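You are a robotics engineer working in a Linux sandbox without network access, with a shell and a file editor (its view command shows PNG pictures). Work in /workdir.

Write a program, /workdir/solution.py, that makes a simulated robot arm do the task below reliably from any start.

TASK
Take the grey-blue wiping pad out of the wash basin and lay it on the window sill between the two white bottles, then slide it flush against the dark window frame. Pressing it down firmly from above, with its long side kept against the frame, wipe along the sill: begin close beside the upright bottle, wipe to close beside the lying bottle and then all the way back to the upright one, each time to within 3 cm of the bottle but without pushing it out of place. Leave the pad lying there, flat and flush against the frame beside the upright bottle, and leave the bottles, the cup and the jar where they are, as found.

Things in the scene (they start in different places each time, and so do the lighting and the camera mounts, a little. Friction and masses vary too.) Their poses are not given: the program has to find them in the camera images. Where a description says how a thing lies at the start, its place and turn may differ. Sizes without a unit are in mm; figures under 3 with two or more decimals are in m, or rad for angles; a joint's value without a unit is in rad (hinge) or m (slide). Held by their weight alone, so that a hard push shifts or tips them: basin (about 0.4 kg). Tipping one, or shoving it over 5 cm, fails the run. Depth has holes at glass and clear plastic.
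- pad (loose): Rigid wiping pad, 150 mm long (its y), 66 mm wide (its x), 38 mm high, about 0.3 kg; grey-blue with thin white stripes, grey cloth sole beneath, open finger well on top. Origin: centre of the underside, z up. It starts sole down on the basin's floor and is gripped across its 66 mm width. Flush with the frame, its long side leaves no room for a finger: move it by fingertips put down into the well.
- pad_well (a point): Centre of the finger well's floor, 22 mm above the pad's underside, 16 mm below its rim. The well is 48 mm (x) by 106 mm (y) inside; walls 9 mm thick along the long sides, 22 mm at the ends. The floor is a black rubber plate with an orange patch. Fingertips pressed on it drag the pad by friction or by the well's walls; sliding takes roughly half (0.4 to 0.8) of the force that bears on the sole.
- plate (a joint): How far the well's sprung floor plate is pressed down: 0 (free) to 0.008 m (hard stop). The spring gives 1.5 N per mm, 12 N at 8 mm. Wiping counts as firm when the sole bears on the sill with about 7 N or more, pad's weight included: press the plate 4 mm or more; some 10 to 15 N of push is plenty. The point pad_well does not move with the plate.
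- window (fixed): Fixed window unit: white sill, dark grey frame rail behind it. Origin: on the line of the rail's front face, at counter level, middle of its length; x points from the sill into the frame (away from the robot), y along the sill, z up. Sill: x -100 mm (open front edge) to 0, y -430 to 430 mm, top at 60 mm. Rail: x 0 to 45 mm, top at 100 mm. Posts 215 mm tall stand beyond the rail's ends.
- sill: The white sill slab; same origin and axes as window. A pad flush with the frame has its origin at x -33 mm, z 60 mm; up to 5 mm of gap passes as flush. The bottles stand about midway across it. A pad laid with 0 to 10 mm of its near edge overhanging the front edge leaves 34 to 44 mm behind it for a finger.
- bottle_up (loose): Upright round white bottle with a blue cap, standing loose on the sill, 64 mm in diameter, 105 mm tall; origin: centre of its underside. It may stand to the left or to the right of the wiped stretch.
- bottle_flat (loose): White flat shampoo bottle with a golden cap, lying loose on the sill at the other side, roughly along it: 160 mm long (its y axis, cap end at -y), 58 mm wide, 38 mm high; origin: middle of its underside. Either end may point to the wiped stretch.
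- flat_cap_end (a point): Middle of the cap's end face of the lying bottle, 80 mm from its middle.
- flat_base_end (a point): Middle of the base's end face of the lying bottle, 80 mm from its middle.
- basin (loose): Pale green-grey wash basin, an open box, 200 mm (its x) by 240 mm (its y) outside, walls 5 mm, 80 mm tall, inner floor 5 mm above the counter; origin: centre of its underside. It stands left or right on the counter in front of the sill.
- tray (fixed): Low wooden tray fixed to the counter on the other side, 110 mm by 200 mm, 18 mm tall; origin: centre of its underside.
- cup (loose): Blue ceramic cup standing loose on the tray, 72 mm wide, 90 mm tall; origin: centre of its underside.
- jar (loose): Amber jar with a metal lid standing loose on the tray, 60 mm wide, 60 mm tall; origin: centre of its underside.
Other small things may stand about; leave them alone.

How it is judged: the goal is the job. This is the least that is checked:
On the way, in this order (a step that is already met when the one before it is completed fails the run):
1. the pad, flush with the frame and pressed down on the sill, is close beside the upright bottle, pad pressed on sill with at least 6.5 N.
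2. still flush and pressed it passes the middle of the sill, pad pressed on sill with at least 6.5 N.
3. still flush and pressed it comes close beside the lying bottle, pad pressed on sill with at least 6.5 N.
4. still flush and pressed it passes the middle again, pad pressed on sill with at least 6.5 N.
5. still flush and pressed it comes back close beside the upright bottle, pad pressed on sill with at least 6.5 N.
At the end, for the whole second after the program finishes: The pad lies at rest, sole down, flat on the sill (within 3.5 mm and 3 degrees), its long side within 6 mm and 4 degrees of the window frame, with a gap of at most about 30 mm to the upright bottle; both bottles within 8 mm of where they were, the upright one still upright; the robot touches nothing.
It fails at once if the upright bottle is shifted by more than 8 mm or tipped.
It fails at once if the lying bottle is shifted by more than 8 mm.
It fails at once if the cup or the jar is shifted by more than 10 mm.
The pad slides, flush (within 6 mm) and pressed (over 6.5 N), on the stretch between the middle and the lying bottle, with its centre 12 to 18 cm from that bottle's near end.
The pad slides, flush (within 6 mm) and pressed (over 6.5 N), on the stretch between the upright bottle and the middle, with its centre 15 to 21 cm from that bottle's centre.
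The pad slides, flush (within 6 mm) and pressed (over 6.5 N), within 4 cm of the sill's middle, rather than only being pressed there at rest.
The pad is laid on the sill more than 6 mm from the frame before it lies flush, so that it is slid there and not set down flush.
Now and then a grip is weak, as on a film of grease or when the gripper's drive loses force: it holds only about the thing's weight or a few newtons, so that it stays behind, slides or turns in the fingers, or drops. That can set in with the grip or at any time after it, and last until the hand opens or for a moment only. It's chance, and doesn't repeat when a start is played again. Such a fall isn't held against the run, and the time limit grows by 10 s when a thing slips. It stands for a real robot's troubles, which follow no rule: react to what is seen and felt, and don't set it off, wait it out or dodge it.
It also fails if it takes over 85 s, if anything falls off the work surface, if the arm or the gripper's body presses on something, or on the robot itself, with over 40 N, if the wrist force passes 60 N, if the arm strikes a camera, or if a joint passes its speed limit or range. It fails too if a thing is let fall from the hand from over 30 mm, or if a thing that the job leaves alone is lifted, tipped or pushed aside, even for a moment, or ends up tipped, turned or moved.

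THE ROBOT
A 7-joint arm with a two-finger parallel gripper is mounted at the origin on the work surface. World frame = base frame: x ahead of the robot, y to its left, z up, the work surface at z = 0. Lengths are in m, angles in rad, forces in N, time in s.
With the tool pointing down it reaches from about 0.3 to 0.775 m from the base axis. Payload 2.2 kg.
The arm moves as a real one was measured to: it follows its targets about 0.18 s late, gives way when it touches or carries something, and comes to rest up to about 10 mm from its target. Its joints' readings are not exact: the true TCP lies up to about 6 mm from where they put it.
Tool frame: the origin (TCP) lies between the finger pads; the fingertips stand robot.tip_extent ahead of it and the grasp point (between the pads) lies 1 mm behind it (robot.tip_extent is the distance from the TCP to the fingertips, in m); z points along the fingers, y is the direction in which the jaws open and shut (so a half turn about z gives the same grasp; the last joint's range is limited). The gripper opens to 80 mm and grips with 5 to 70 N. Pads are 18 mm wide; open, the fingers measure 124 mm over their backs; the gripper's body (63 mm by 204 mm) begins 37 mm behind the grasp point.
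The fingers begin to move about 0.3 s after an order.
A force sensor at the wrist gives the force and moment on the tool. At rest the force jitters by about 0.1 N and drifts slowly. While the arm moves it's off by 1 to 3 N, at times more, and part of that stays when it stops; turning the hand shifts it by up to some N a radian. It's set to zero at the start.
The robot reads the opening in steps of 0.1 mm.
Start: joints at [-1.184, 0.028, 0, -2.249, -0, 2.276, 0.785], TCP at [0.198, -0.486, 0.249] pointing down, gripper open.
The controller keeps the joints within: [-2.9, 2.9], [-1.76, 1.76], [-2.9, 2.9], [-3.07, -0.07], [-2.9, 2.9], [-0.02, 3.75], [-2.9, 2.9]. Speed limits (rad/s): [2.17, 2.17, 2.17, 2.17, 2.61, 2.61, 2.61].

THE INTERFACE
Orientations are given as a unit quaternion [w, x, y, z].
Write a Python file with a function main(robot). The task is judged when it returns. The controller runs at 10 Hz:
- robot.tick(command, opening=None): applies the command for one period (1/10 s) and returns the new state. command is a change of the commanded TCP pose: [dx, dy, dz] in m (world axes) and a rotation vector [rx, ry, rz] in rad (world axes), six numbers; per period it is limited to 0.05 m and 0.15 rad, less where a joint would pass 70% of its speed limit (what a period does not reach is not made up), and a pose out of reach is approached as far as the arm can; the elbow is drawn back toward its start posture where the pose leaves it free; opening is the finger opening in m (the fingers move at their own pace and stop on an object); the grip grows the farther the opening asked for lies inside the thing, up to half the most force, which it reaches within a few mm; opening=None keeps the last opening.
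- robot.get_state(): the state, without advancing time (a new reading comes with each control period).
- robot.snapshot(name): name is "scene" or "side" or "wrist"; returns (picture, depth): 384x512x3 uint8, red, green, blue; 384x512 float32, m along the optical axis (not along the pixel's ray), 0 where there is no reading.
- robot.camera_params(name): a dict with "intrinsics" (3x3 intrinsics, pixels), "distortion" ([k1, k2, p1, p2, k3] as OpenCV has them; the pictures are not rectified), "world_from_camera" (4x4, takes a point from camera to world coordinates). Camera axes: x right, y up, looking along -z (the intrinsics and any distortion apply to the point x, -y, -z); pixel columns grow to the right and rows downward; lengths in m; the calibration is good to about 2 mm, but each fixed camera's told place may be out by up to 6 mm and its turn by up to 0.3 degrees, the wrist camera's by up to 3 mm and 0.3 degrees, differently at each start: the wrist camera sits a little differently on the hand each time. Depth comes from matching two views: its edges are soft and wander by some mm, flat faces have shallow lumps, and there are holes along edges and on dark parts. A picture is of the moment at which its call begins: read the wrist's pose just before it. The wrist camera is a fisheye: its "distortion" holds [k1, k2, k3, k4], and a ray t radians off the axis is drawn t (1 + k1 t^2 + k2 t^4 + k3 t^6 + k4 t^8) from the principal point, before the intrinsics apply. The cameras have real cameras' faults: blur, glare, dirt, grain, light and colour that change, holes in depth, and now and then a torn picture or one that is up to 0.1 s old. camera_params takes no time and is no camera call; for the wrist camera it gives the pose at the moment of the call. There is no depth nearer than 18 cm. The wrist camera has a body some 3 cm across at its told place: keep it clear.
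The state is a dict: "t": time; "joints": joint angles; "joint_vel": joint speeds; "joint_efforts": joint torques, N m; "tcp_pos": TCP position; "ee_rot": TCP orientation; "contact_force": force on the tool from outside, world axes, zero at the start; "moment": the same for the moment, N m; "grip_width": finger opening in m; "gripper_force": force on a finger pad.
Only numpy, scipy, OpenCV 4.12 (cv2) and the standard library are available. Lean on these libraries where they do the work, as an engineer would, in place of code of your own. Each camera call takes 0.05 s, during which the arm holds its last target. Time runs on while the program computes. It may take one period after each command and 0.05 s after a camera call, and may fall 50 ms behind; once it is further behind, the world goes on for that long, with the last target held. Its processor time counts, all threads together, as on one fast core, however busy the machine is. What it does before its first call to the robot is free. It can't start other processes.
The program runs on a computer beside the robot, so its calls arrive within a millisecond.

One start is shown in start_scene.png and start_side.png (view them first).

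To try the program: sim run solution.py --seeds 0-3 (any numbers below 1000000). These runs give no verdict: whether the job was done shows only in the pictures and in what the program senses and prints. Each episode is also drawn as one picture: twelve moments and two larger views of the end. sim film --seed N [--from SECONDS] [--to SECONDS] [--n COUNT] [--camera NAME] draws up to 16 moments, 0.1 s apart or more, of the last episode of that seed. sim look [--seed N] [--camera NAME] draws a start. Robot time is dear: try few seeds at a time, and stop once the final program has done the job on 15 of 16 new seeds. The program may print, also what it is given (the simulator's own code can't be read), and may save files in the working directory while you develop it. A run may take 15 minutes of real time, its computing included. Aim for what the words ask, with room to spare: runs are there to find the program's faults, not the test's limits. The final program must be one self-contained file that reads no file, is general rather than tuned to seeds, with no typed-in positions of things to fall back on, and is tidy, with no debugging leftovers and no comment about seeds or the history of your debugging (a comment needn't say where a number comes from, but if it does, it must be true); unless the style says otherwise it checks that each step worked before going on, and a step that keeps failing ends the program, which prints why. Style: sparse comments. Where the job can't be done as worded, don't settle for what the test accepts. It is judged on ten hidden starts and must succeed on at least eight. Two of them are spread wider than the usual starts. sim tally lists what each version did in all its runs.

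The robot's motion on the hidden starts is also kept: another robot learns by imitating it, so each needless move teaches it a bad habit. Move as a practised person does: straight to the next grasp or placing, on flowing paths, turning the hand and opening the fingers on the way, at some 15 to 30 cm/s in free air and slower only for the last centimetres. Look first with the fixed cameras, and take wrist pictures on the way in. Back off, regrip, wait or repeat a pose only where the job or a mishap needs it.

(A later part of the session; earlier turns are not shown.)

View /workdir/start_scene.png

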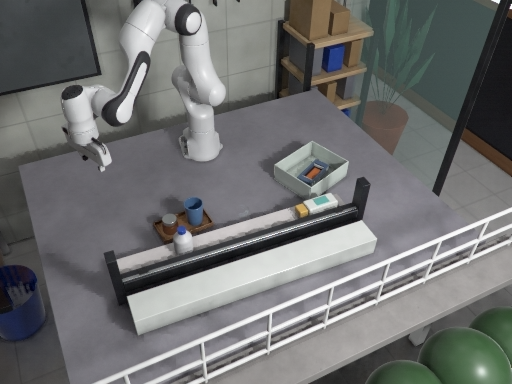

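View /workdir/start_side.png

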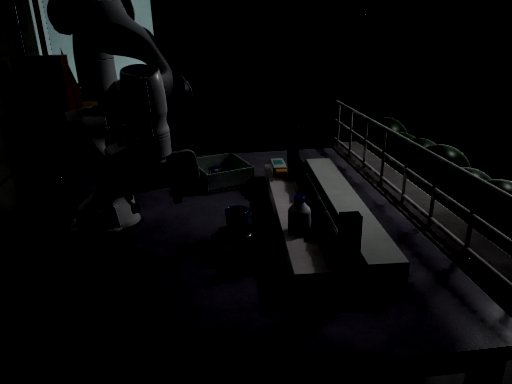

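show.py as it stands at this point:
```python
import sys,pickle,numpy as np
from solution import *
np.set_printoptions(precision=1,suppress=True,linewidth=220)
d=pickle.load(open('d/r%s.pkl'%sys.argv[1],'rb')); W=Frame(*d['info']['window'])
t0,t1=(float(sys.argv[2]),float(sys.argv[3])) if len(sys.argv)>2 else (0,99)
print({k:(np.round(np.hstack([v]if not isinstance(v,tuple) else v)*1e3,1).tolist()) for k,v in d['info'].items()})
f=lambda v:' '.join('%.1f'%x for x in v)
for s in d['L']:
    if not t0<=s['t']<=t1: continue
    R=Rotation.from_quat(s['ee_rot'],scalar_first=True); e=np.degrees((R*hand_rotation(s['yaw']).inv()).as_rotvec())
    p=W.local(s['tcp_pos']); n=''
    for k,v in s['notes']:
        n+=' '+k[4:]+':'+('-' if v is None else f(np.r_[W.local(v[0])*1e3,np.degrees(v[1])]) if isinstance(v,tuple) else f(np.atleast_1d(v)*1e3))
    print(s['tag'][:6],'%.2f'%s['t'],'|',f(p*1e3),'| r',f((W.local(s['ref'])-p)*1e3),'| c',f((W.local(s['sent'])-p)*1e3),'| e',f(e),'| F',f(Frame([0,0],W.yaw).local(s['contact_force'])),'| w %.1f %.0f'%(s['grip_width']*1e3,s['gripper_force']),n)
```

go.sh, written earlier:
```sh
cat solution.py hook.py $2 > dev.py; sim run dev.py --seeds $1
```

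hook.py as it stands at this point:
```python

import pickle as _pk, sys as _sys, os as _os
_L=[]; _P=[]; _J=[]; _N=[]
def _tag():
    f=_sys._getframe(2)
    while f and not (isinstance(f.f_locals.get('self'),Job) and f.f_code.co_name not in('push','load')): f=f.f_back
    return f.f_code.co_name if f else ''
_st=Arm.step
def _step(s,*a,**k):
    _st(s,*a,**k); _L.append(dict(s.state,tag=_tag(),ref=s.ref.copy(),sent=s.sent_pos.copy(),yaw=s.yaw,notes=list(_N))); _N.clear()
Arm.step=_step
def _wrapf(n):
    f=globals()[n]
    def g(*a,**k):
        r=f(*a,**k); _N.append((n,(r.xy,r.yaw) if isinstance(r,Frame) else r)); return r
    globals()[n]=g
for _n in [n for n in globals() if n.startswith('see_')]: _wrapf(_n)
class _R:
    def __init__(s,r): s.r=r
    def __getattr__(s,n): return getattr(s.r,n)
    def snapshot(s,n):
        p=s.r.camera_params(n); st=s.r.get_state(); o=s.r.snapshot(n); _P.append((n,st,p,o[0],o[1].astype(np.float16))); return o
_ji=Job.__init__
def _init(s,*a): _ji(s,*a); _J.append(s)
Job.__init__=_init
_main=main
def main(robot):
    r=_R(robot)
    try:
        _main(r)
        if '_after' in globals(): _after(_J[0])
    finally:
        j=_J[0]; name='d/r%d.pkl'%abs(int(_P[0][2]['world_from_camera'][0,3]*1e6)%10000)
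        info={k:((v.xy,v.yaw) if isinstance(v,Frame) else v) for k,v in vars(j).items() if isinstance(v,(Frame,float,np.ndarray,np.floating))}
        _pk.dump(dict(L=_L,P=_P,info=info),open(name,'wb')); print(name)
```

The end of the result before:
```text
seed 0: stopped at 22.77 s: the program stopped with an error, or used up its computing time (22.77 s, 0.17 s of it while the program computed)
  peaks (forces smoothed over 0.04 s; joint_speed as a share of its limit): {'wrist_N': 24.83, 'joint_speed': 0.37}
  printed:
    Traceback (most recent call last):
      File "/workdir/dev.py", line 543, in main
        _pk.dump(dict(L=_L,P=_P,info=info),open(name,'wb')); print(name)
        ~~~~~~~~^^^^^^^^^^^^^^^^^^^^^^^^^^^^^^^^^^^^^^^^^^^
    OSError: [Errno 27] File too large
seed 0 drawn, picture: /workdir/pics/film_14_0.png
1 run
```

```bash
cd /workdir; ls -la d | tail -3; rm d/r*.pkl; sed -i "s|_P.append((n,st,p,o\[0\],o\[1\].astype(np.float16)))|_P.append((n,st,p,cv2.imencode('.jpg',o[0],[1,88])[1],o[1].astype(np.float16) if len(_P)<4 else None))|" hook.py; bash go.sh 0; python3 show.py $(ls -t d/r* | head -1 | tr -dc 0-9)
```

View /workdir/pics/film_14_0.png

```text
-rw-r--r-- 1 agent agent 12391157 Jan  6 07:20 g6_2868.pkl
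-rw-r--r-- 1 agent agent 12391157 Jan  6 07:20 g7_2867.pkl
-rw-r--r-- 1 agent agent 67108864 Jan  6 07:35 r9471.pkl
seed 0: ran (23.9 s, 0.15 s of it while the program computed)
  peaks (forces smoothed over 0.04 s; joint_speed as a share of its limit): {'wrist_N': 25.03, 'joint_speed': 0.41}
  printed:
    d/r9471.pkl
seed 0 drawn, picture: /workdir/pics/film_15_0.png
1 run
{'window': [668.9, -59.5, -81.1], 'upright': [-53.3, 300.6], 'flat_end': [-45.7, -196.8], 'basin': [396.9, -303.3, -211.3], 'side': [1000.0], 'home_y': [179.6], 'turn_y': [-107.8], 'hang': [37.7], 'sill_z': [60.5], 'zero': [3049.1, -1410.6, -133.2]}
grasp 0.40 | -434.6 -463.7 250.1 | r 2.3 2.7 -0.5 | c 2.3 2.7 -0.5 | e -0.1 -0.0 0.3 | F -0.0 -0.1 0.1 | w 80.5 0 
grasp 0.50 | -434.1 -463.5 250.1 | r 8.4 10.4 -2.1 | c 8.7 10.8 -2.2 | e -0.1 -0.0 1.2 | F -0.5 -0.3 -0.0 | w 80.5 0 
grasp 0.60 | -431.0 -461.4 249.6 | r 16.3 21.7 -4.2 | c 17.0 22.6 -4.4 | e -0.0 -0.0 2.2 | F -1.4 -0.9 0.2 | w 80.5 0 
grasp 0.70 | -422.8 -454.2 247.0 | r 23.6 33.1 -5.2 | c 24.4 34.7 -5.6 | e 0.3 0.1 3.1 | F -1.8 -1.2 0.3 | w 80.0 0 
grasp 0.80 | -409.0 -440.4 242.7 | r 27.5 40.6 -5.1 | c 28.4 43.5 -5.4 | e 0.8 0.3 3.9 | F -1.2 -0.8 -0.6 | w 80.0 0 
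grasp 0.90 | -390.5 -421.1 238.1 | r 26.7 42.7 -4.6 | c 27.4 47.1 -4.5 | e 1.0 0.5 4.6 | F -0.6 -1.5 -0.4 | w 80.0 0 
grasp 1.00 | -370.5 -398.3 233.8 | r 24.4 41.1 -4.5 | c 24.2 47.2 -3.7 | e 1.0 0.6 5.0 | F 0.7 -0.1 -0.8 | w 80.0 0 
grasp 1.10 | -351.4 -374.0 230.1 | r 22.9 38.1 -4.9 | c 21.3 45.3 -3.5 | e 0.8 0.6 5.3 | F 1.1 -0.2 -0.4 | w 80.0 0 
grasp 1.20 | -334.3 -350.0 226.8 | r 21.7 33.3 -6.7 | c 18.3 41.0 -4.8 | e 0.6 0.7 5.3 | F 2.2 1.1 -0.5 | w 80.0 0 
grasp 1.30 | -319.3 -327.7 223.4 | r 20.3 27.3 -10.7 | c 15.3 34.8 -8.5 | e 0.3 0.7 5.0 | F 0.3 -0.2 -0.1 | w 80.0 0 
grasp 1.45 | -302.3 -300.7 216.5 | r 28.9 18.7 -20.1 | c 22.8 25.7 -17.8 | e -0.0 0.6 7.5 | F 1.8 -1.0 -0.5 | w 80.0 0  patch:-248.4 -260.2 -5.2
grasp 1.60 | -287.0 -281.1 208.7 | r 28.0 11.8 -34.3 | c 22.1 18.0 -32.6 | e -0.4 0.1 4.5 | F 2.2 0.6 0.9 | w 80.0 0  patch:-250.5 -261.6 -1.7
grasp 1.75 | -271.6 -265.2 192.4 | r 20.8 3.6 -47.3 | c 16.2 9.3 -47.0 | e -0.3 -0.5 1.8 | F 2.7 0.5 0.4 | w 80.0 0  patch:-241.9 -255.7 -3.5
grasp 1.90 | -261.3 -256.3 165.3 | r 11.1 -3.6 -53.7 | c 7.6 1.5 -54.9 | e -0.2 -0.6 -1.1 | F 3.6 -0.9 0.5 | w 80.0 0  patch:-250.9 -259.8 -1.7
grasp 2.05 | -257.1 -252.1 130.8 | r 6.5 -7.1 -44.7 | c 4.0 -2.6 -47.6 | e -0.0 -0.4 -1.5 | F 4.5 -0.3 0.0 | w 80.0 0  patch:-250.8 -258.7 -2.0
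grasp 2.20 | -258.6 -250.6 97.5 | r 7.8 -9.0 -27.5 | c 6.0 -5.4 -32.0 | e 0.3 -0.2 -1.6 | F 1.8 -1.2 -0.7 | w 80.0 0  patch:-251.1 -260.2 -1.8
grasp 2.35 | -261.3 -249.8 73.8 | r 10.4 -9.3 -8.8 | c 9.7 -6.8 -14.3 | e 0.5 -0.1 -1.4 | F 2.7 -0.8 -1.5 | w 80.0 0  patch:-251.1 -256.7 -1.6
grasp 2.50 | -260.9 -250.2 62.7 | r 9.5 -6.5 -0.7 | c 10.3 -5.4 -6.5 | e 0.6 -0.1 -1.3 | F 2.6 -1.1 -1.0 | w 80.0 0  patch:-251.4 -256.2 -1.9
grasp 2.60 | -259.4 -250.4 60.2 | r 8.1 -6.3 -1.2 | c 10.3 -6.5 -7.0 | e 0.5 -0.1 -1.1 | F 2.7 -1.1 -0.3 | w 80.0 0 
grasp 2.70 | -257.7 -250.6 59.0 | r 6.4 -6.1 -3.0 | c 10.1 -7.6 -8.8 | e 0.3 -0.1 -0.9 | F 2.7 -0.6 -0.5 | w 80.0 0 
grasp 2.80 | -256.0 -251.2 57.6 | r 4.7 -5.5 -4.6 | c 9.8 -8.4 -10.4 | e 0.2 -0.1 -0.8 | F 3.1 -0.8 -0.4 | w 80.0 0 
grasp 2.90 | -254.6 -252.1 55.5 | r 3.3 -4.6 -5.5 | c 9.6 -8.8 -11.3 | e 0.1 -0.1 -0.7 | F 3.1 -1.0 0.1 | w 80.0 0 
grasp 3.00 | -253.4 -253.3 52.7 | r 2.0 -3.4 -5.7 | c 9.1 -8.8 -11.5 | e 0.0 -0.1 -0.7 | F 2.6 -1.4 0.0 | w 80.0 0 
grasp 3.10 | -252.3 -254.4 49.5 | r 1.0 -2.2 -5.5 | c 8.6 -8.5 -11.3 | e -0.0 -0.0 -0.7 | F 3.2 -0.4 0.0 | w 80.0 0 
grasp 3.20 | -251.5 -255.5 46.3 | r 0.2 -1.2 -5.3 | c 8.0 -8.0 -11.1 | e -0.0 0.0 -0.8 | F 2.6 -1.2 -0.1 | w 80.0 0 
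grasp 3.30 | -250.9 -256.2 43.0 | r -0.4 -0.5 -5.0 | c 7.4 -7.6 -10.8 | e -0.1 0.0 -0.8 | F 2.8 -1.0 -0.3 | w 80.0 0 
grasp 3.40 | -250.1 -257.0 42.7 | r -1.3 0.3 -6.7 | c 6.5 -6.9 -12.5 | e -0.2 0.1 -0.7 | F 1.7 -0.2 5.3 | w 80.0 0 
grasp 3.50 | -249.9 -257.3 42.6 | r -1.4 0.6 -4.6 | c 6.0 -6.5 -10.4 | e -0.3 0.1 -0.7 | F 1.7 0.3 5.1 | w 80.0 0 
grasp 3.60 | -249.9 -257.2 42.5 | r -1.4 0.6 -4.5 | c 6.0 -6.6 -10.3 | e -0.3 0.2 -0.7 | F 1.5 0.2 4.8 | w 80.0 0 
grasp 3.70 | -249.9 -257.2 42.5 | r -1.4 0.5 -4.5 | c 6.1 -6.6 -10.3 | e -0.3 0.2 -0.6 | F 1.7 0.1 4.7 | w 80.0 0 
grasp 3.80 | -249.9 -257.2 42.5 | r -1.4 0.5 -4.5 | c 6.1 -6.6 -10.3 | e -0.4 0.2 -0.6 | F 1.8 0.1 4.6 | w 73.8 0 
grasp 3.90 | -249.9 -257.3 42.4 | r -1.4 0.6 -4.4 | c 6.0 -6.5 -10.2 | e -0.4 0.2 -0.6 | F 2.1 0.0 4.7 | w 65.7 35 
carry 4.00 | -249.9 -257.3 42.4 | r -1.4 0.6 -0.9 | c 6.0 -6.5 -6.7 | e -0.4 0.2 -0.5 | F 1.5 0.4 4.6 | w 65.7 35 
carry 4.15 | -249.8 -257.3 42.5 | r -1.6 0.6 17.4 | c 5.5 -6.4 10.5 | e -0.4 0.2 -0.3 | F 2.2 0.4 1.3 | w 65.7 35  patch_end:-0.7 -1.3
carry 4.30 | -249.0 -257.9 43.4 | r -2.3 1.3 49.0 | c 4.4 -5.6 41.7 | e -0.4 0.1 0.1 | F 2.9 -0.5 -4.9 | w 65.7 35  patch_end:-1.0 -1.3
carry 4.45 | -247.7 -260.8 57.6 | r -2.8 5.3 62.9 | c 3.6 -1.3 57.5 | e -0.4 0.2 0.2 | F 2.9 -0.5 -5.7 | w 65.7 35  patch_end:-0.7 -1.4
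carry 4.60 | -244.1 -262.8 88.1 | r -0.2 17.0 49.2 | c 6.0 10.6 45.8 | e -0.6 0.2 0.2 | F 3.1 -1.1 -3.3 | w 65.7 35  patch_end:-1.0 -1.2
carry 4.75 | -238.5 -258.2 117.8 | r 7.7 32.9 24.9 | c 13.4 27.0 23.4 | e -0.7 0.0 0.3 | F 1.9 -2.9 -1.7 | w 65.7 35  patch_end:-1.0 -1.4
carry 4.90 | -229.0 -242.5 133.3 | r 19.7 50.0 9.3 | c 24.8 45.2 9.5 | e -0.6 -0.2 1.7 | F 2.3 -3.0 -1.9 | w 65.7 35  patch_end:-1.0 -1.3
carry 5.05 | -213.6 -211.7 135.9 | r 27.3 54.4 6.8 | c 32.0 51.3 7.9 | e -0.3 -0.3 2.5 | F 2.1 -2.1 -4.2 | w 65.7 35  patch_end:-1.4 -1.2
carry 5.20 | -195.1 -171.5 137.7 | r 31.8 49.4 5.0 | c 36.6 48.0 7.0 | e -0.1 -0.4 2.8 | F 2.5 -2.1 -4.6 | w 65.7 35  patch_end:-1.4 -1.2
carry 5.35 | -174.5 -131.4 141.5 | r 34.2 44.5 1.2 | c 40.0 44.6 4.0 | e 0.2 -0.6 2.7 | F 2.5 -0.7 -2.4 | w 65.7 35  patch_end:-1.4 -1.1
carry 5.50 | -152.7 -93.9 144.4 | r 35.4 42.0 -1.7 | c 42.9 43.2 1.4 | e 0.6 -0.8 2.3 | F 1.4 -1.6 -3.0 | w 65.7 35  patch_end:-1.3 -1.4
carry 5.65 | -130.0 -58.1 145.6 | r 34.2 42.3 -3.0 | c 43.6 43.9 -0.3 | e 0.8 -0.8 1.9 | F 1.8 -1.0 -2.5 | w 65.7 35  patch_end:-1.3 -1.1
carry 5.80 | -107.4 -22.7 145.5 | r 27.3 45.8 -2.8 | c 38.6 47.8 -0.7 | e 0.9 -0.7 1.6 | F 3.6 -1.4 -2.7 | w 65.7 35  patch_end:-1.0 -1.0
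carry 5.95 | -87.9 14.5 144.1 | r 17.1 49.5 -1.4 | c 30.3 51.9 0.1 | e 1.0 -0.5 1.2 | F 4.6 -1.1 -2.3 | w 65.7 35  patch_end:-1.0 -1.0
carry 6.10 | -74.0 54.6 142.3 | r 6.0 49.6 0.4 | c 20.6 52.8 1.6 | e 1.0 -0.2 0.9 | F 3.8 -0.4 -2.6 | w 65.7 35  patch_end:-1.0 -3.2
carry 6.25 | -66.7 95.7 140.7 | r -1.3 39.9 1.9 | c 13.8 44.1 3.2 | e 0.9 0.0 0.6 | F 2.4 -1.0 -3.0 | w 65.7 35  patch_end:-1.0 -1.1
carry 6.40 | -64.7 132.4 140.0 | r -3.3 24.3 -2.7 | c 11.4 29.3 -0.9 | e 0.8 0.2 0.4 | F 2.8 0.0 -3.9 | w 65.7 35  patch_end:-1.0 -1.2
carry 6.55 | -65.2 158.9 137.6 | r -2.8 4.7 -14.6 | c 11.0 9.4 -12.2 | e 0.8 0.3 0.2 | F 1.9 -0.5 -2.9 | w 65.7 35  patch_end:-1.0 -1.3
carry 6.70 | -67.1 169.8 128.7 | r -0.9 -6.2 -17.4 | c 12.2 -2.8 -14.9 | e 0.4 0.8 0.0 | F 4.0 0.1 -2.5 | w 65.7 35  patch_end:-1.0 -1.3
carry 6.85 | -67.8 168.5 115.8 | r -0.2 -4.9 -6.1 | c 12.7 -3.2 -4.5 | e 0.1 1.3 -0.3 | F 3.6 -0.7 -3.3 | w 65.7 35  patch_end:-0.8 -1.5
carry 7.00 | -66.9 164.1 107.1 | r -1.1 -0.6 0.1 | c 11.7 -0.1 1.0 | e -0.0 1.3 -0.6 | F 2.8 -1.2 -4.0 | w 65.7 35  patch_end:-0.9 -1.8
carry 7.10 | -65.9 162.3 104.7 | r -2.1 1.3 -0.1 | c 10.4 1.6 0.8 | e -0.1 1.1 -0.8 | F 3.0 -0.9 -3.3 | w 65.7 35 
carry 7.20 | -64.8 161.6 103.5 | r -3.2 1.9 -1.3 | c 8.9 2.6 -0.4 | e -0.3 0.8 -0.8 | F 3.0 -0.9 -3.4 | w 65.7 35 
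carry 7.30 | -64.1 161.9 102.1 | r -3.9 1.6 -2.4 | c 7.3 2.8 -1.5 | e -0.4 0.6 -0.7 | F 3.2 -1.3 -3.6 | w 65.7 35 
carry 7.40 | -63.6 162.8 100.1 | r -4.4 0.8 -2.9 | c 5.8 2.4 -2.1 | e -0.5 0.4 -0.6 | F 3.0 -1.0 -2.9 | w 65.7 35 
carry 7.50 | -63.0 163.7 98.4 | r -5.0 -0.1 -3.7 | c 4.1 1.7 -2.8 | e -0.5 0.1 -0.5 | F 3.1 -0.8 -1.0 | w 65.7 35 
carry 7.60 | -62.2 164.3 98.2 | r -5.8 -0.7 -6.0 | c 2.0 1.0 -5.2 | e -0.6 -0.2 -0.4 | F 2.3 -1.1 0.6 | w 65.7 35 
carry 7.70 | -61.8 164.5 98.2 | r -6.2 -1.0 -8.5 | c 0.2 0.6 -7.7 | e -0.7 -0.3 -0.3 | F 2.0 -1.3 3.0 | w 65.7 35 
carry 7.80 | -61.6 164.7 98.2 | r -6.4 -1.1 -6.5 | c -1.6 0.2 -5.6 | e -0.8 -0.4 -0.3 | F 1.6 -1.4 5.7 | w 65.7 35 
carry 7.90 | -61.4 164.8 98.2 | r -6.6 -1.2 -6.5 | c -1.7 0.1 -5.7 | e -0.8 -0.4 -0.3 | F 1.6 -1.4 5.5 | w 65.7 35 
carry 8.00 | -61.4 164.8 98.2 | r -6.6 -1.2 -6.5 | c -1.7 0.1 -5.7 | e -0.9 -0.4 -0.3 | F 1.8 -1.7 5.4 | w 65.7 35 
carry 8.10 | -61.6 164.6 97.5 | r -6.4 -1.0 -5.8 | c -1.5 0.3 -4.9 | e -0.8 -0.5 -0.5 | F 3.3 -0.8 -0.0 | w 71.9 0 
enter_ 8.20 | -62.2 164.5 96.5 | r -5.0 -0.8 -1.3 | c -0.1 0.5 -0.4 | e -0.7 -0.4 -0.6 | F 2.8 -1.0 -0.4 | w 78.8 0 
enter_ 8.30 | -62.4 164.7 96.3 | r -2.5 -0.7 8.5 | c 0.9 0.4 8.1 | e -0.6 -0.3 -0.7 | F 3.0 -1.2 -0.3 | w 79.8 0 
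enter_ 8.40 | -62.1 165.0 97.2 | r -0.7 -0.6 16.2 | c 1.4 0.2 14.9 | e -0.4 -0.3 -0.6 | F 2.8 -1.2 -0.2 | w 79.9 0 
enter_ 8.50 | -60.8 165.2 101.0 | r -1.1 -0.7 16.3 | c -0.1 -0.1 15.3 | e -0.1 -0.6 -0.6 | F 3.1 -0.8 -0.5 | w 80.0 0 
enter_ 8.60 | -59.6 165.1 106.6 | r -2.1 -0.6 11.9 | c -1.9 -0.3 12.5 | e 0.1 -0.8 -0.5 | F 3.4 -1.6 -0.6 | w 80.0 0 
enter_ 8.70 | -59.2 165.0 112.0 | r -2.4 -0.4 6.6 | c -3.0 -0.3 9.0 | e 0.1 -0.9 -0.3 | F 3.0 -1.5 0.3 | w 80.0 0 
enter_ 8.85 | -59.6 164.9 117.1 | r -2.1 -0.3 1.5 | c -3.3 -0.4 5.4 | e 0.1 -0.8 -0.2 | F 2.7 -0.8 -0.2 | w 80.0 0  patch_end:-0.1 -3.6
enter_ 9.00 | -60.3 165.0 118.6 | r -1.4 -0.4 -0.1 | c -3.1 -0.5 4.2 | e 0.1 -0.6 -0.1 | F 2.9 -1.3 0.2 | w 73.8 0  patch_end:-0.0 -3.7
enter_ 9.15 | -60.9 164.9 118.5 | r -0.7 -0.3 -0.0 | c -2.8 -0.5 4.2 | e 0.1 -0.4 -0.0 | F 3.0 -1.1 -0.2 | w 59.3 0  patch_end:-0.0 -2.4
enter_ 9.30 | -61.4 164.7 118.2 | r -0.2 -0.1 0.3 | c -2.5 -0.4 4.5 | e 0.0 -0.2 0.0 | F 3.0 -1.2 -0.1 | w 44.4 0  patch_end:-0.0 -2.5
enter_ 9.45 | -61.7 164.5 118.1 | r 0.1 0.0 0.4 | c -2.3 -0.3 4.7 | e 0.0 -0.2 0.0 | F 3.0 -1.0 -0.2 | w 29.3 0  patch_end:-0.3 -1.1
enter_ 9.60 | -61.9 164.5 118.1 | r 0.3 0.1 0.4 | c -2.1 -0.2 4.8 | e -0.0 -0.1 0.0 | F 3.2 -1.2 -0.1 | w 14.4 0  patch_end:-0.3 -0.7
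enter_ 9.75 | -62.0 164.4 118.2 | r 0.4 0.2 -3.3 | c -1.9 -0.1 1.3 | e -0.0 -0.1 0.0 | F 3.0 -1.4 -0.1 | w 1.5 0  patch_end:-0.7 -0.6
enter_ 9.85 | -62.0 164.3 118.1 | r 0.4 0.2 -13.3 | c -1.8 0.0 -8.7 | e -0.0 -0.1 0.0 | F 3.1 -1.2 -0.0 | w 0.5 0 
enter_ 9.95 | -62.4 164.1 116.9 | r 0.8 0.5 -21.3 | c -1.3 0.3 -17.1 | e -0.1 0.1 0.0 | F 3.0 -1.0 0.4 | w 0.5 0 
enter_ 10.05 | -64.0 163.7 112.0 | r 2.3 0.8 -21.5 | c 0.4 0.8 -18.5 | e -0.2 0.5 0.0 | F 2.8 -0.1 0.0 | w 0.5 0 
enter_ 10.15 | -65.2 163.6 104.5 | r 3.6 1.0 -16.8 | c 2.2 1.1 -15.8 | e -0.2 0.8 0.0 | F 3.0 -0.2 -0.6 | w 0.5 0 
enter_ 10.25 | -65.9 163.5 96.8 | r 4.2 1.0 -12.1 | c 2.8 1.1 -11.1 | e -0.2 0.9 0.0 | F 2.1 -0.8 -0.4 | w 0.5 0 
enter_ 10.35 | -65.9 163.6 90.9 | r 4.3 1.0 -9.2 | c 2.9 1.1 -8.2 | e -0.1 0.8 0.0 | F 1.6 -1.8 1.6 | w 0.5 1 
enter_ 10.45 | -65.5 163.7 89.3 | r 3.8 0.9 -10.0 | c 2.4 1.0 -9.0 | e -0.1 0.7 0.0 | F 1.0 -1.1 3.9 | w 0.5 2 
enter_ 10.55 | -64.6 163.9 89.6 | r 2.9 0.7 -12.2 | c 1.5 0.8 -11.1 | e -0.1 0.4 0.0 | F 1.4 -1.4 4.3 | w 0.5 2 
enter_ 10.65 | -63.9 164.1 89.7 | r 2.3 0.5 -14.0 | c 0.9 0.6 -13.0 | e -0.0 0.2 0.0 | F 1.6 -1.6 4.3 | w 0.5 2 
enter_ 10.75 | -63.5 164.2 89.1 | r 1.8 0.4 -15.2 | c 0.4 0.5 -14.2 | e 0.0 0.1 0.0 | F 1.1 -1.7 5.0 | w 0.5 2 
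enter_ 10.85 | -63.1 164.3 88.4 | r 1.5 0.3 -16.1 | c 0.1 0.4 -15.0 | e 0.0 -0.0 0.0 | F 0.8 -1.6 5.7 | w 0.5 3 
enter_ 10.95 | -62.9 164.4 88.0 | r 1.2 0.2 -17.0 | c -0.2 0.3 -16.0 | e 0.0 -0.1 0.0 | F 0.9 -1.6 6.3 | w 0.5 3 
enter_ 11.05 | -62.7 164.4 87.6 | r 1.0 0.1 -18.0 | c -0.4 0.3 -16.9 | e 0.0 -0.2 -0.0 | F 1.0 -1.5 6.7 | w 0.5 3 
enter_ 11.15 | -62.6 164.4 87.3 | r 0.9 0.1 -18.8 | c -0.5 0.2 -17.7 | e 0.0 -0.2 -0.0 | F 0.4 -1.7 7.0 | w 0.5 4 
enter_ 11.25 | -62.6 164.4 86.9 | r 0.9 0.1 -19.5 | c -0.5 0.2 -18.5 | e 0.0 -0.2 -0.0 | F 0.3 -1.7 7.6 | w 0.5 4 
enter_ 11.35 | -62.6 164.4 86.6 | r 0.9 0.1 -20.2 | c -0.5 0.2 -19.1 | e 0.0 -0.2 -0.0 | F 0.1 -1.7 8.0 | w 0.5 4 
enter_ 11.45 | -62.6 164.4 86.4 | r 1.0 0.1 -20.8 | c -0.5 0.2 -19.7 | e 0.0 -0.2 -0.0 | F 0.2 -1.8 8.2 | w 0.5 4 
enter_ 11.55 | -62.6 164.4 86.2 | r 1.0 0.1 -21.3 | c -0.5 0.2 -20.3 | e 0.0 -0.2 -0.0 | F 0.4 -1.6 8.7 | w 0.5 4 
enter_ 11.65 | -62.6 164.4 86.0 | r 1.0 0.1 -21.8 | c -0.4 0.2 -20.8 | e 0.0 -0.2 -0.0 | F 0.4 -1.6 9.2 | w 0.5 5 
enter_ 11.75 | -62.6 164.4 85.8 | r 1.0 0.1 -22.2 | c -0.4 0.2 -21.1 | e 0.0 -0.2 -0.0 | F 0.6 -1.8 9.3 | w 0.5 5 
enter_ 11.85 | -62.6 164.4 85.6 | r 1.0 0.1 -22.5 | c -0.4 0.2 -21.5 | e 0.0 -0.2 -0.0 | F 0.5 -1.7 9.6 | w 0.5 5 
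make_f 11.95 | -62.6 164.4 85.5 | r 5.0 0.1 -22.9 | c 3.6 0.3 -21.8 | e 0.0 -0.2 0.0 | F 1.0 -1.5 9.5 | w 0.5 5 
make_f 12.10 | -62.6 164.4 85.4 | r 9.0 0.2 -23.2 | c 7.6 0.3 -22.2 | e 0.1 -0.2 0.0 | F 0.8 -1.1 9.6 | w 0.5 5  patch_end:-1.8 3.7
make_f 12.25 | -62.5 164.4 85.2 | r 12.9 0.2 -23.5 | c 11.5 0.3 -22.4 | e 0.1 -0.2 0.0 | F -0.3 -0.7 10.1 | w 0.5 5  patch_end:-2.1 3.7
make_f 12.40 | -60.1 164.3 85.2 | r 14.4 0.2 -23.8 | c 13.0 0.3 -22.8 | e 0.1 -0.3 0.0 | F -0.9 -0.8 9.9 | w 0.5 5  patch_end:-2.1 3.7
make_f 12.55 | -55.9 164.3 85.0 | r 14.3 0.3 -24.0 | c 12.8 0.4 -22.9 | e 0.2 -0.6 -0.0 | F -0.3 -0.6 10.9 | w 0.5 5  patch_end:-2.1 3.7
make_f 12.70 | -51.6 164.3 84.8 | r 13.9 0.3 -23.9 | c 12.5 0.4 -22.8 | e 0.2 -0.8 -0.0 | F -0.4 -1.4 10.8 | w 0.5 6  patch_end:-2.4 3.7
make_f 12.85 | -47.6 164.3 84.9 | r 14.0 0.3 -24.1 | c 12.5 0.4 -23.1 | e 0.2 -0.7 -0.0 | F -0.5 -1.0 10.9 | w 0.5 5  patch_end:-2.4 3.7
make_f 13.00 | -43.6 164.2 85.0 | r 14.0 0.3 -24.3 | c 12.6 0.4 -23.2 | e 0.1 -0.6 -0.0 | F -0.1 -1.3 10.9 | w 0.5 5  patch_end:-2.4 3.6
make_f 13.15 | -39.6 164.2 84.9 | r 13.9 0.3 -24.4 | c 12.5 0.5 -23.3 | e 0.1 -0.4 -0.0 | F 0.0 -1.2 10.6 | w 0.5 5  patch_end:-2.4 3.7
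make_f 13.30 | -35.5 164.2 84.9 | r 13.8 0.3 -24.6 | c 12.4 0.5 -23.5 | e 0.0 -0.3 -0.0 | F -0.0 -1.3 10.4 | w 0.5 5  patch_end:-2.4 3.8
make_f 13.45 | -31.7 164.3 84.8 | r 14.1 0.3 -24.7 | c 12.7 0.4 -23.6 | e 0.0 -0.2 -0.0 | F -1.6 -0.5 11.4 | w 0.5 6  patch_end:-2.1 3.6
make_f 13.60 | -30.9 164.3 84.7 | r 17.3 0.3 -24.5 | c 15.9 0.4 -23.5 | e -0.0 0.5 -0.0 | F -4.2 -1.4 11.3 | w 0.5 6  patch_end:-2.4 2.8
make_f 13.75 | -30.7 164.2 84.8 | r 21.0 0.3 -24.6 | c 19.6 0.5 -23.6 | e -0.1 1.0 -0.0 | F -6.7 -1.7 12.8 | w 0.5 7  patch_end:-2.5 2.5
make_f 13.90 | -30.4 164.2 84.9 | r 24.8 0.4 -24.4 | c 23.3 0.5 -23.3 | e -0.2 1.5 -0.0 | F -9.4 -1.9 13.6 | w 0.5 7  patch_end:-2.5 2.1
make_f 14.05 | -30.1 164.2 84.9 | r 28.5 0.4 -23.9 | c 27.1 0.5 -22.8 | e -0.2 2.0 0.0 | F -11.3 -1.8 13.5 | w 0.5 7  patch_end:-2.3 2.0
make_f 14.20 | -26.9 164.3 85.0 | r 29.3 0.2 -23.4 | c 27.9 0.4 -22.3 | e -0.2 1.9 0.0 | F -8.6 -1.7 11.1 | w 0.5 6  patch_end:-2.3 1.7
make_f 14.35 | -22.2 164.5 84.9 | r 28.6 0.0 -23.3 | c 27.2 0.2 -22.3 | e -0.1 1.6 0.0 | F -11.2 -2.1 13.8 | w 0.5 7  patch_end:-2.3 -1.4
make_f 14.50 | -21.7 164.5 85.0 | r 32.0 0.0 -22.8 | c 30.6 0.1 -21.8 | e -0.1 1.9 0.0 | F -14.1 -2.3 14.0 | w 0.5 11  patch_end:-70.7 -6.6
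stroke 14.65 | -21.6 164.5 85.1 | r 30.2 3.5 -22.3 | c 28.7 3.6 -21.2 | e -0.2 2.2 -0.0 | F -15.8 -3.1 14.0 | w 0.5 13  patch_end:-70.7 -6.4
stroke 14.80 | -21.7 164.6 85.1 | r 28.2 6.8 -21.6 | c 26.8 6.9 -20.6 | e -0.2 2.2 -0.0 | F -15.4 -4.5 14.1 | w 0.5 13  pad_end:174.5
stroke 14.95 | -21.7 164.7 85.0 | r 26.2 10.1 -20.9 | c 24.8 10.2 -19.8 | e -0.3 2.2 0.0 | F -15.1 -6.1 14.7 | w 0.5 13  patch_end:-71.0 -6.2
stroke 15.10 | -21.7 164.8 85.0 | r 24.3 13.4 -20.0 | c 22.8 13.5 -19.0 | e -0.4 2.2 0.1 | F -14.9 -7.4 15.6 | w 0.5 13  pad_end:172.7
stroke 15.25 | -21.8 164.9 85.0 | r 22.3 16.6 -18.9 | c 20.9 16.7 -17.9 | e -0.5 2.1 0.1 | F -14.6 -8.9 15.7 | w 0.5 13  patch_end:-70.4 -6.4
stroke 15.40 | -21.7 166.5 85.1 | r 20.4 18.3 -18.0 | c 19.0 18.4 -17.0 | e -0.5 2.0 0.3 | F -13.0 -7.8 12.0 | w 0.5 11  pad_end:169.9
stroke 15.55 | -21.7 171.1 85.2 | r 18.7 6.1 -17.9 | c 17.3 6.3 -16.8 | e -0.5 1.7 0.7 | F -11.8 -7.1 10.4 | w 0.5 9  patch_end:-70.5 -6.3
stroke 15.70 | -21.7 171.9 84.9 | r 17.2 -9.6 -17.9 | c 15.8 -9.5 -16.9 | e -0.4 1.5 0.7 | F -14.0 -3.7 15.0 | w 0.5 10  pad_end:179.1
stroke 15.85 | -21.7 171.5 84.8 | r 15.3 -28.7 -16.9 | c 13.9 -28.6 -15.8 | e -0.1 1.0 0.4 | F -12.9 2.3 14.2 | w 0.5 9  patch_end:-70.3 -6.3
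stroke 16.00 | -21.4 168.7 84.7 | r 13.4 -45.4 -16.1 | c 12.0 -45.3 -15.0 | e 0.4 0.2 0.4 | F -11.8 6.6 14.4 | w 0.5 8  pad_end:181.5
stroke 16.15 | -21.2 154.7 84.7 | r 11.8 -50.9 -15.3 | c 10.3 -50.8 -14.3 | e 0.7 -0.2 0.4 | F -10.4 6.1 12.7 | w 0.5 8  patch_end:-71.5 -6.0
stroke 16.30 | -21.2 132.1 84.7 | r 10.4 -47.8 -15.0 | c 9.0 -47.7 -13.9 | e 0.7 -0.3 0.2 | F -10.0 4.4 12.6 | w 0.5 7  pad_end:158.7
stroke 16.45 | -21.1 108.7 84.7 | r 9.1 -43.9 -14.6 | c 7.7 -43.7 -13.6 | e 0.5 -0.4 -0.0 | F -10.0 3.9 12.5 | w 0.5 7  patch_end:-72.0 -6.0
stroke 16.60 | -21.1 87.3 84.7 | r 7.9 -42.0 -14.3 | c 6.5 -41.9 -13.3 | e 0.4 -0.5 -0.1 | F -8.2 4.2 11.7 | w 0.5 7  pad_end:113.7
stroke 16.75 | -21.1 66.9 84.7 | r 6.9 -41.1 -14.2 | c 5.5 -41.0 -13.2 | e 0.3 -0.5 -0.1 | F -7.4 4.4 11.8 | w 0.5 6  patch_end:-72.5 -6.0
stroke 16.90 | -21.0 46.6 84.6 | r 6.1 -40.3 -14.1 | c 4.6 -40.2 -13.1 | e 0.2 -0.5 -0.2 | F -5.4 4.3 11.2 | w 0.5 6  pad_end:73.9
stroke 17.05 | -21.0 26.1 84.7 | r 5.5 -39.3 -14.2 | c 4.1 -39.2 -13.2 | e 0.1 -0.5 -0.2 | F -5.3 3.5 11.6 | w 0.5 6  patch_end:-72.8 -6.0
stroke 17.20 | -21.0 5.7 84.8 | r 5.0 -38.4 -14.3 | c 3.6 -38.3 -13.2 | e 0.0 -0.5 -0.2 | F -5.2 3.3 10.7 | w 0.5 6  pad_end:34.1
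stroke 17.35 | -21.1 -14.7 85.0 | r 4.5 -37.5 -14.7 | c 3.1 -37.4 -13.6 | e -0.0 -0.6 -0.2 | F -3.6 3.4 10.3 | w 0.5 5  patch_end:-73.5 -6.2
stroke 17.50 | -21.2 -35.5 85.4 | r 4.4 -36.2 -15.3 | c 2.9 -36.1 -14.3 | e -0.1 -0.8 -0.2 | F -1.1 3.4 9.9 | w 0.5 5  pad_end:-5.7
stroke 17.65 | -21.3 -56.6 86.1 | r 4.6 -28.3 -16.4 | c 3.2 -28.2 -15.4 | e -0.3 -1.2 -0.2 | F 2.0 2.5 8.4 | w 0.5 5  patch_end:-73.4 -5.9
stroke 17.80 | -21.5 -74.1 87.4 | r 5.4 -17.0 -18.4 | c 4.0 -16.9 -17.4 | e -0.4 -1.5 -0.3 | F 3.4 0.5 8.0 | w 0.5 4  pad_end:-51.6
stroke 17.95 | -21.9 -83.6 87.7 | r 6.6 0.0 -19.6 | c 5.2 0.2 -18.5 | e -0.4 -1.5 -0.2 | F 2.9 0.9 7.6 | w 0.5 4  patch_end:-72.5 -5.5
stroke 18.10 | -21.9 -84.1 87.0 | r 7.3 15.5 -19.8 | c 5.9 15.6 -18.8 | e -0.4 -1.5 -0.2 | F 2.2 -3.2 8.2 | w 0.5 4  pad_end:-75.6
stroke 18.25 | -21.2 -80.0 87.0 | r 7.2 30.9 -20.6 | c 5.8 31.0 -19.5 | e -0.4 -1.5 0.1 | F -1.0 -5.4 8.0 | w 0.5 4  patch_end:-72.6 -5.7
stroke 18.40 | -21.1 -67.0 85.9 | r 7.2 37.4 -20.3 | c 5.8 37.5 -19.3 | e -0.3 -1.1 1.2 | F -1.7 -4.9 9.7 | w 0.5 5  pad_end:-73.0
stroke 18.55 | -21.0 -48.4 85.1 | r 7.1 38.3 -20.0 | c 5.7 38.5 -18.9 | e -0.2 -0.7 1.5 | F -4.3 -5.4 11.2 | w 0.5 5  patch_end:-72.7 -5.3
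stroke 18.70 | -20.9 -29.1 84.6 | r 6.7 38.5 -19.5 | c 5.3 38.6 -18.5 | e -0.1 -0.4 1.5 | F -5.6 -6.8 14.4 | w 0.5 7  pad_end:-40.4
stroke 18.85 | -20.9 -11.1 84.8 | r 6.1 40.0 -18.9 | c 4.7 40.2 -17.8 | e -0.1 -0.2 1.3 | F -6.4 -6.1 13.8 | w 0.5 7  patch_end:-73.4 -5.7
stroke 19.00 | -20.9 8.2 84.8 | r 5.5 40.2 -18.3 | c 4.1 40.3 -17.3 | e 0.0 -0.1 1.1 | F -5.4 -7.3 13.2 | w 0.5 7  pad_end:-5.1
stroke 19.15 | -21.1 29.8 85.1 | r 5.1 38.2 -18.1 | c 3.7 38.3 -17.1 | e 0.2 -0.2 0.9 | F -0.6 -5.8 10.8 | w 0.5 6  patch_end:-73.0 -6.0
stroke 19.30 | -21.2 52.8 86.2 | r 5.4 34.6 -19.3 | c 4.0 34.7 -18.3 | e 0.3 -0.3 0.8 | F 0.6 -4.1 9.0 | w 0.5 5  pad_end:37.8
stroke 19.45 | -21.3 74.6 87.3 | r 5.9 32.3 -21.1 | c 4.5 32.4 -20.0 | e 0.4 -0.5 0.7 | F 2.1 -2.7 7.7 | w 0.5 4  patch_end:-72.5 -5.5
stroke 19.60 | -21.3 94.6 86.7 | r 6.5 31.8 -21.4 | c 5.1 31.9 -20.3 | e 0.5 -0.6 0.5 | F 2.0 -3.4 7.7 | w 0.5 4  pad_end:83.6
stroke 19.75 | -21.3 113.1 86.0 | r 7.1 31.0 -21.6 | c 5.7 31.1 -20.6 | e 0.6 -0.7 0.3 | F 0.3 -4.5 9.5 | w 0.5 5  patch_end:-72.1 -5.7
stroke 19.90 | -21.4 130.8 86.0 | r 7.4 25.7 -22.1 | c 6.0 25.8 -21.1 | e 0.6 -0.6 0.1 | F -0.1 -4.6 9.5 | w 0.5 5  pad_end:120.1
stroke 20.05 | -21.3 145.4 85.8 | r 7.7 17.9 -22.3 | c 6.3 18.0 -21.3 | e 0.6 -0.4 -0.0 | F 0.4 -4.4 9.1 | w 0.5 5  patch_end:-72.0 -5.7
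stroke 20.20 | -21.3 154.4 85.5 | r 8.0 12.2 -22.7 | c 6.6 12.3 -21.6 | e 0.6 -0.2 -0.2 | F -0.2 -4.5 10.5 | w 0.5 5  pad_end:154.4
stroke 20.35 | -21.3 158.1 85.6 | r 8.2 11.3 -22.9 | c 6.8 11.4 -21.9 | e 0.5 0.0 -0.3 | F -0.9 -5.0 10.6 | w 0.5 5  patch_end:-71.5 -5.9
stroke 20.50 | -21.3 160.0 85.6 | r 8.3 13.4 -23.1 | c 6.9 13.5 -22.1 | e 0.5 0.2 -0.4 | F -1.0 -5.3 10.6 | w 0.5 6  pad_end:165.1
stroke 20.65 | -21.3 163.0 85.6 | r 8.5 14.5 -23.3 | c 7.0 14.7 -22.3 | e 0.5 0.3 -0.5 | F -0.8 -5.3 10.6 | w 0.5 6  patch_end:-71.5 -5.8
stroke 20.80 | -21.3 167.4 85.6 | r 8.6 12.8 -23.5 | c 7.2 12.9 -22.5 | e 0.5 0.3 -0.4 | F -1.4 -5.3 11.2 | w 0.5 6  pad_end:174.0
stroke 20.95 | -21.3 171.3 85.6 | r 8.7 5.8 -23.6 | c 7.3 5.9 -22.5 | e 0.5 0.3 -0.3 | F -1.5 -4.9 11.1 | w 0.5 6  patch_end:-71.5 -6.0
stroke 21.10 | -21.3 171.9 85.6 | r 8.7 1.2 -23.6 | c 7.3 1.3 -22.6 | e 0.4 0.2 -0.3 | F -1.7 -3.7 11.4 | w 0.5 6  pad_end:181.3
stroke 21.25 | -21.2 171.8 85.6 | r 8.7 -1.5 -23.6 | c 7.3 -1.4 -22.5 | e 0.4 0.2 -0.3 | F -1.9 -2.6 11.4 | w 0.5 6  patch_end:-71.3 -6.0
stroke 21.40 | -21.2 171.7 85.6 | r 8.7 -3.9 -23.6 | c 7.3 -3.8 -22.5 | e 0.4 0.2 -0.3 | F -2.2 -1.5 11.4 | w 0.5 6  pad_end:182.8
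stroke 21.55 | -21.2 171.6 85.6 | r 8.6 -6.3 -23.6 | c 7.2 -6.2 -22.5 | e 0.4 0.2 -0.3 | F -2.5 -0.6 11.4 | w 0.5 6  patch_end:-71.4 -6.2
run 21.70 | -21.2 171.6 85.6 | r 8.4 -6.1 -20.0 | c 7.0 -6.0 -19.0 | e 0.4 0.2 -0.3 | F -2.6 -0.2 11.3 | w 0.5 6  pad_end:181.6
run 21.80 | -21.2 171.6 85.6 | r 7.6 -5.6 -9.6 | c 6.9 -5.9 -10.4 | e 0.4 0.2 -0.3 | F -2.5 -0.1 11.3 | w 0.5 6 
run 21.90 | -21.1 171.6 86.3 | r 6.3 -4.7 7.2 | c 6.3 -5.5 4.6 | e 0.4 0.2 -0.3 | F -2.4 0.2 8.8 | w 0.5 5 
run 22.00 | -21.0 171.6 90.1 | r 4.6 -3.5 27.0 | c 5.3 -4.9 22.7 | e 0.4 0.2 -0.2 | F -0.4 0.4 3.3 | w 0.5 2 
run 22.10 | -19.6 170.8 98.1 | r 1.7 -1.5 40.8 | c 3.6 -3.8 35.1 | e 0.2 0.1 -0.2 | F 3.0 -1.5 -0.5 | w 0.5 0 
run 22.20 | -17.6 169.4 111.7 | r -1.6 0.8 44.9 | c 1.4 -2.4 39.8 | e 0.0 -0.1 -0.2 | F 2.7 -0.9 -1.9 | w 0.5 0 
run 22.30 | -16.3 169.0 130.3 | r -3.8 1.9 39.8 | c -0.7 -1.5 36.6 | e -0.0 -0.2 -0.2 | F 3.6 -0.3 -0.7 | w 0.5 0 
run 22.40 | -16.2 169.1 150.1 | r -4.6 2.2 29.3 | c -1.8 -1.0 28.1 | e -0.0 -0.3 -0.1 | F 2.6 -0.4 0.0 | w 0.5 0 
run 22.50 | -17.1 169.3 167.3 | r -4.0 2.2 16.8 | c -1.8 -0.8 17.6 | e -0.0 -0.3 -0.1 | F 2.7 -1.1 1.1 | w 0.5 0 
run 22.60 | -18.3 169.7 179.3 | r -2.9 1.9 6.3 | c -1.4 -0.7 8.4 | e -0.1 -0.3 -0.0 | F 1.9 -0.8 1.2 | w 0.5 0
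```

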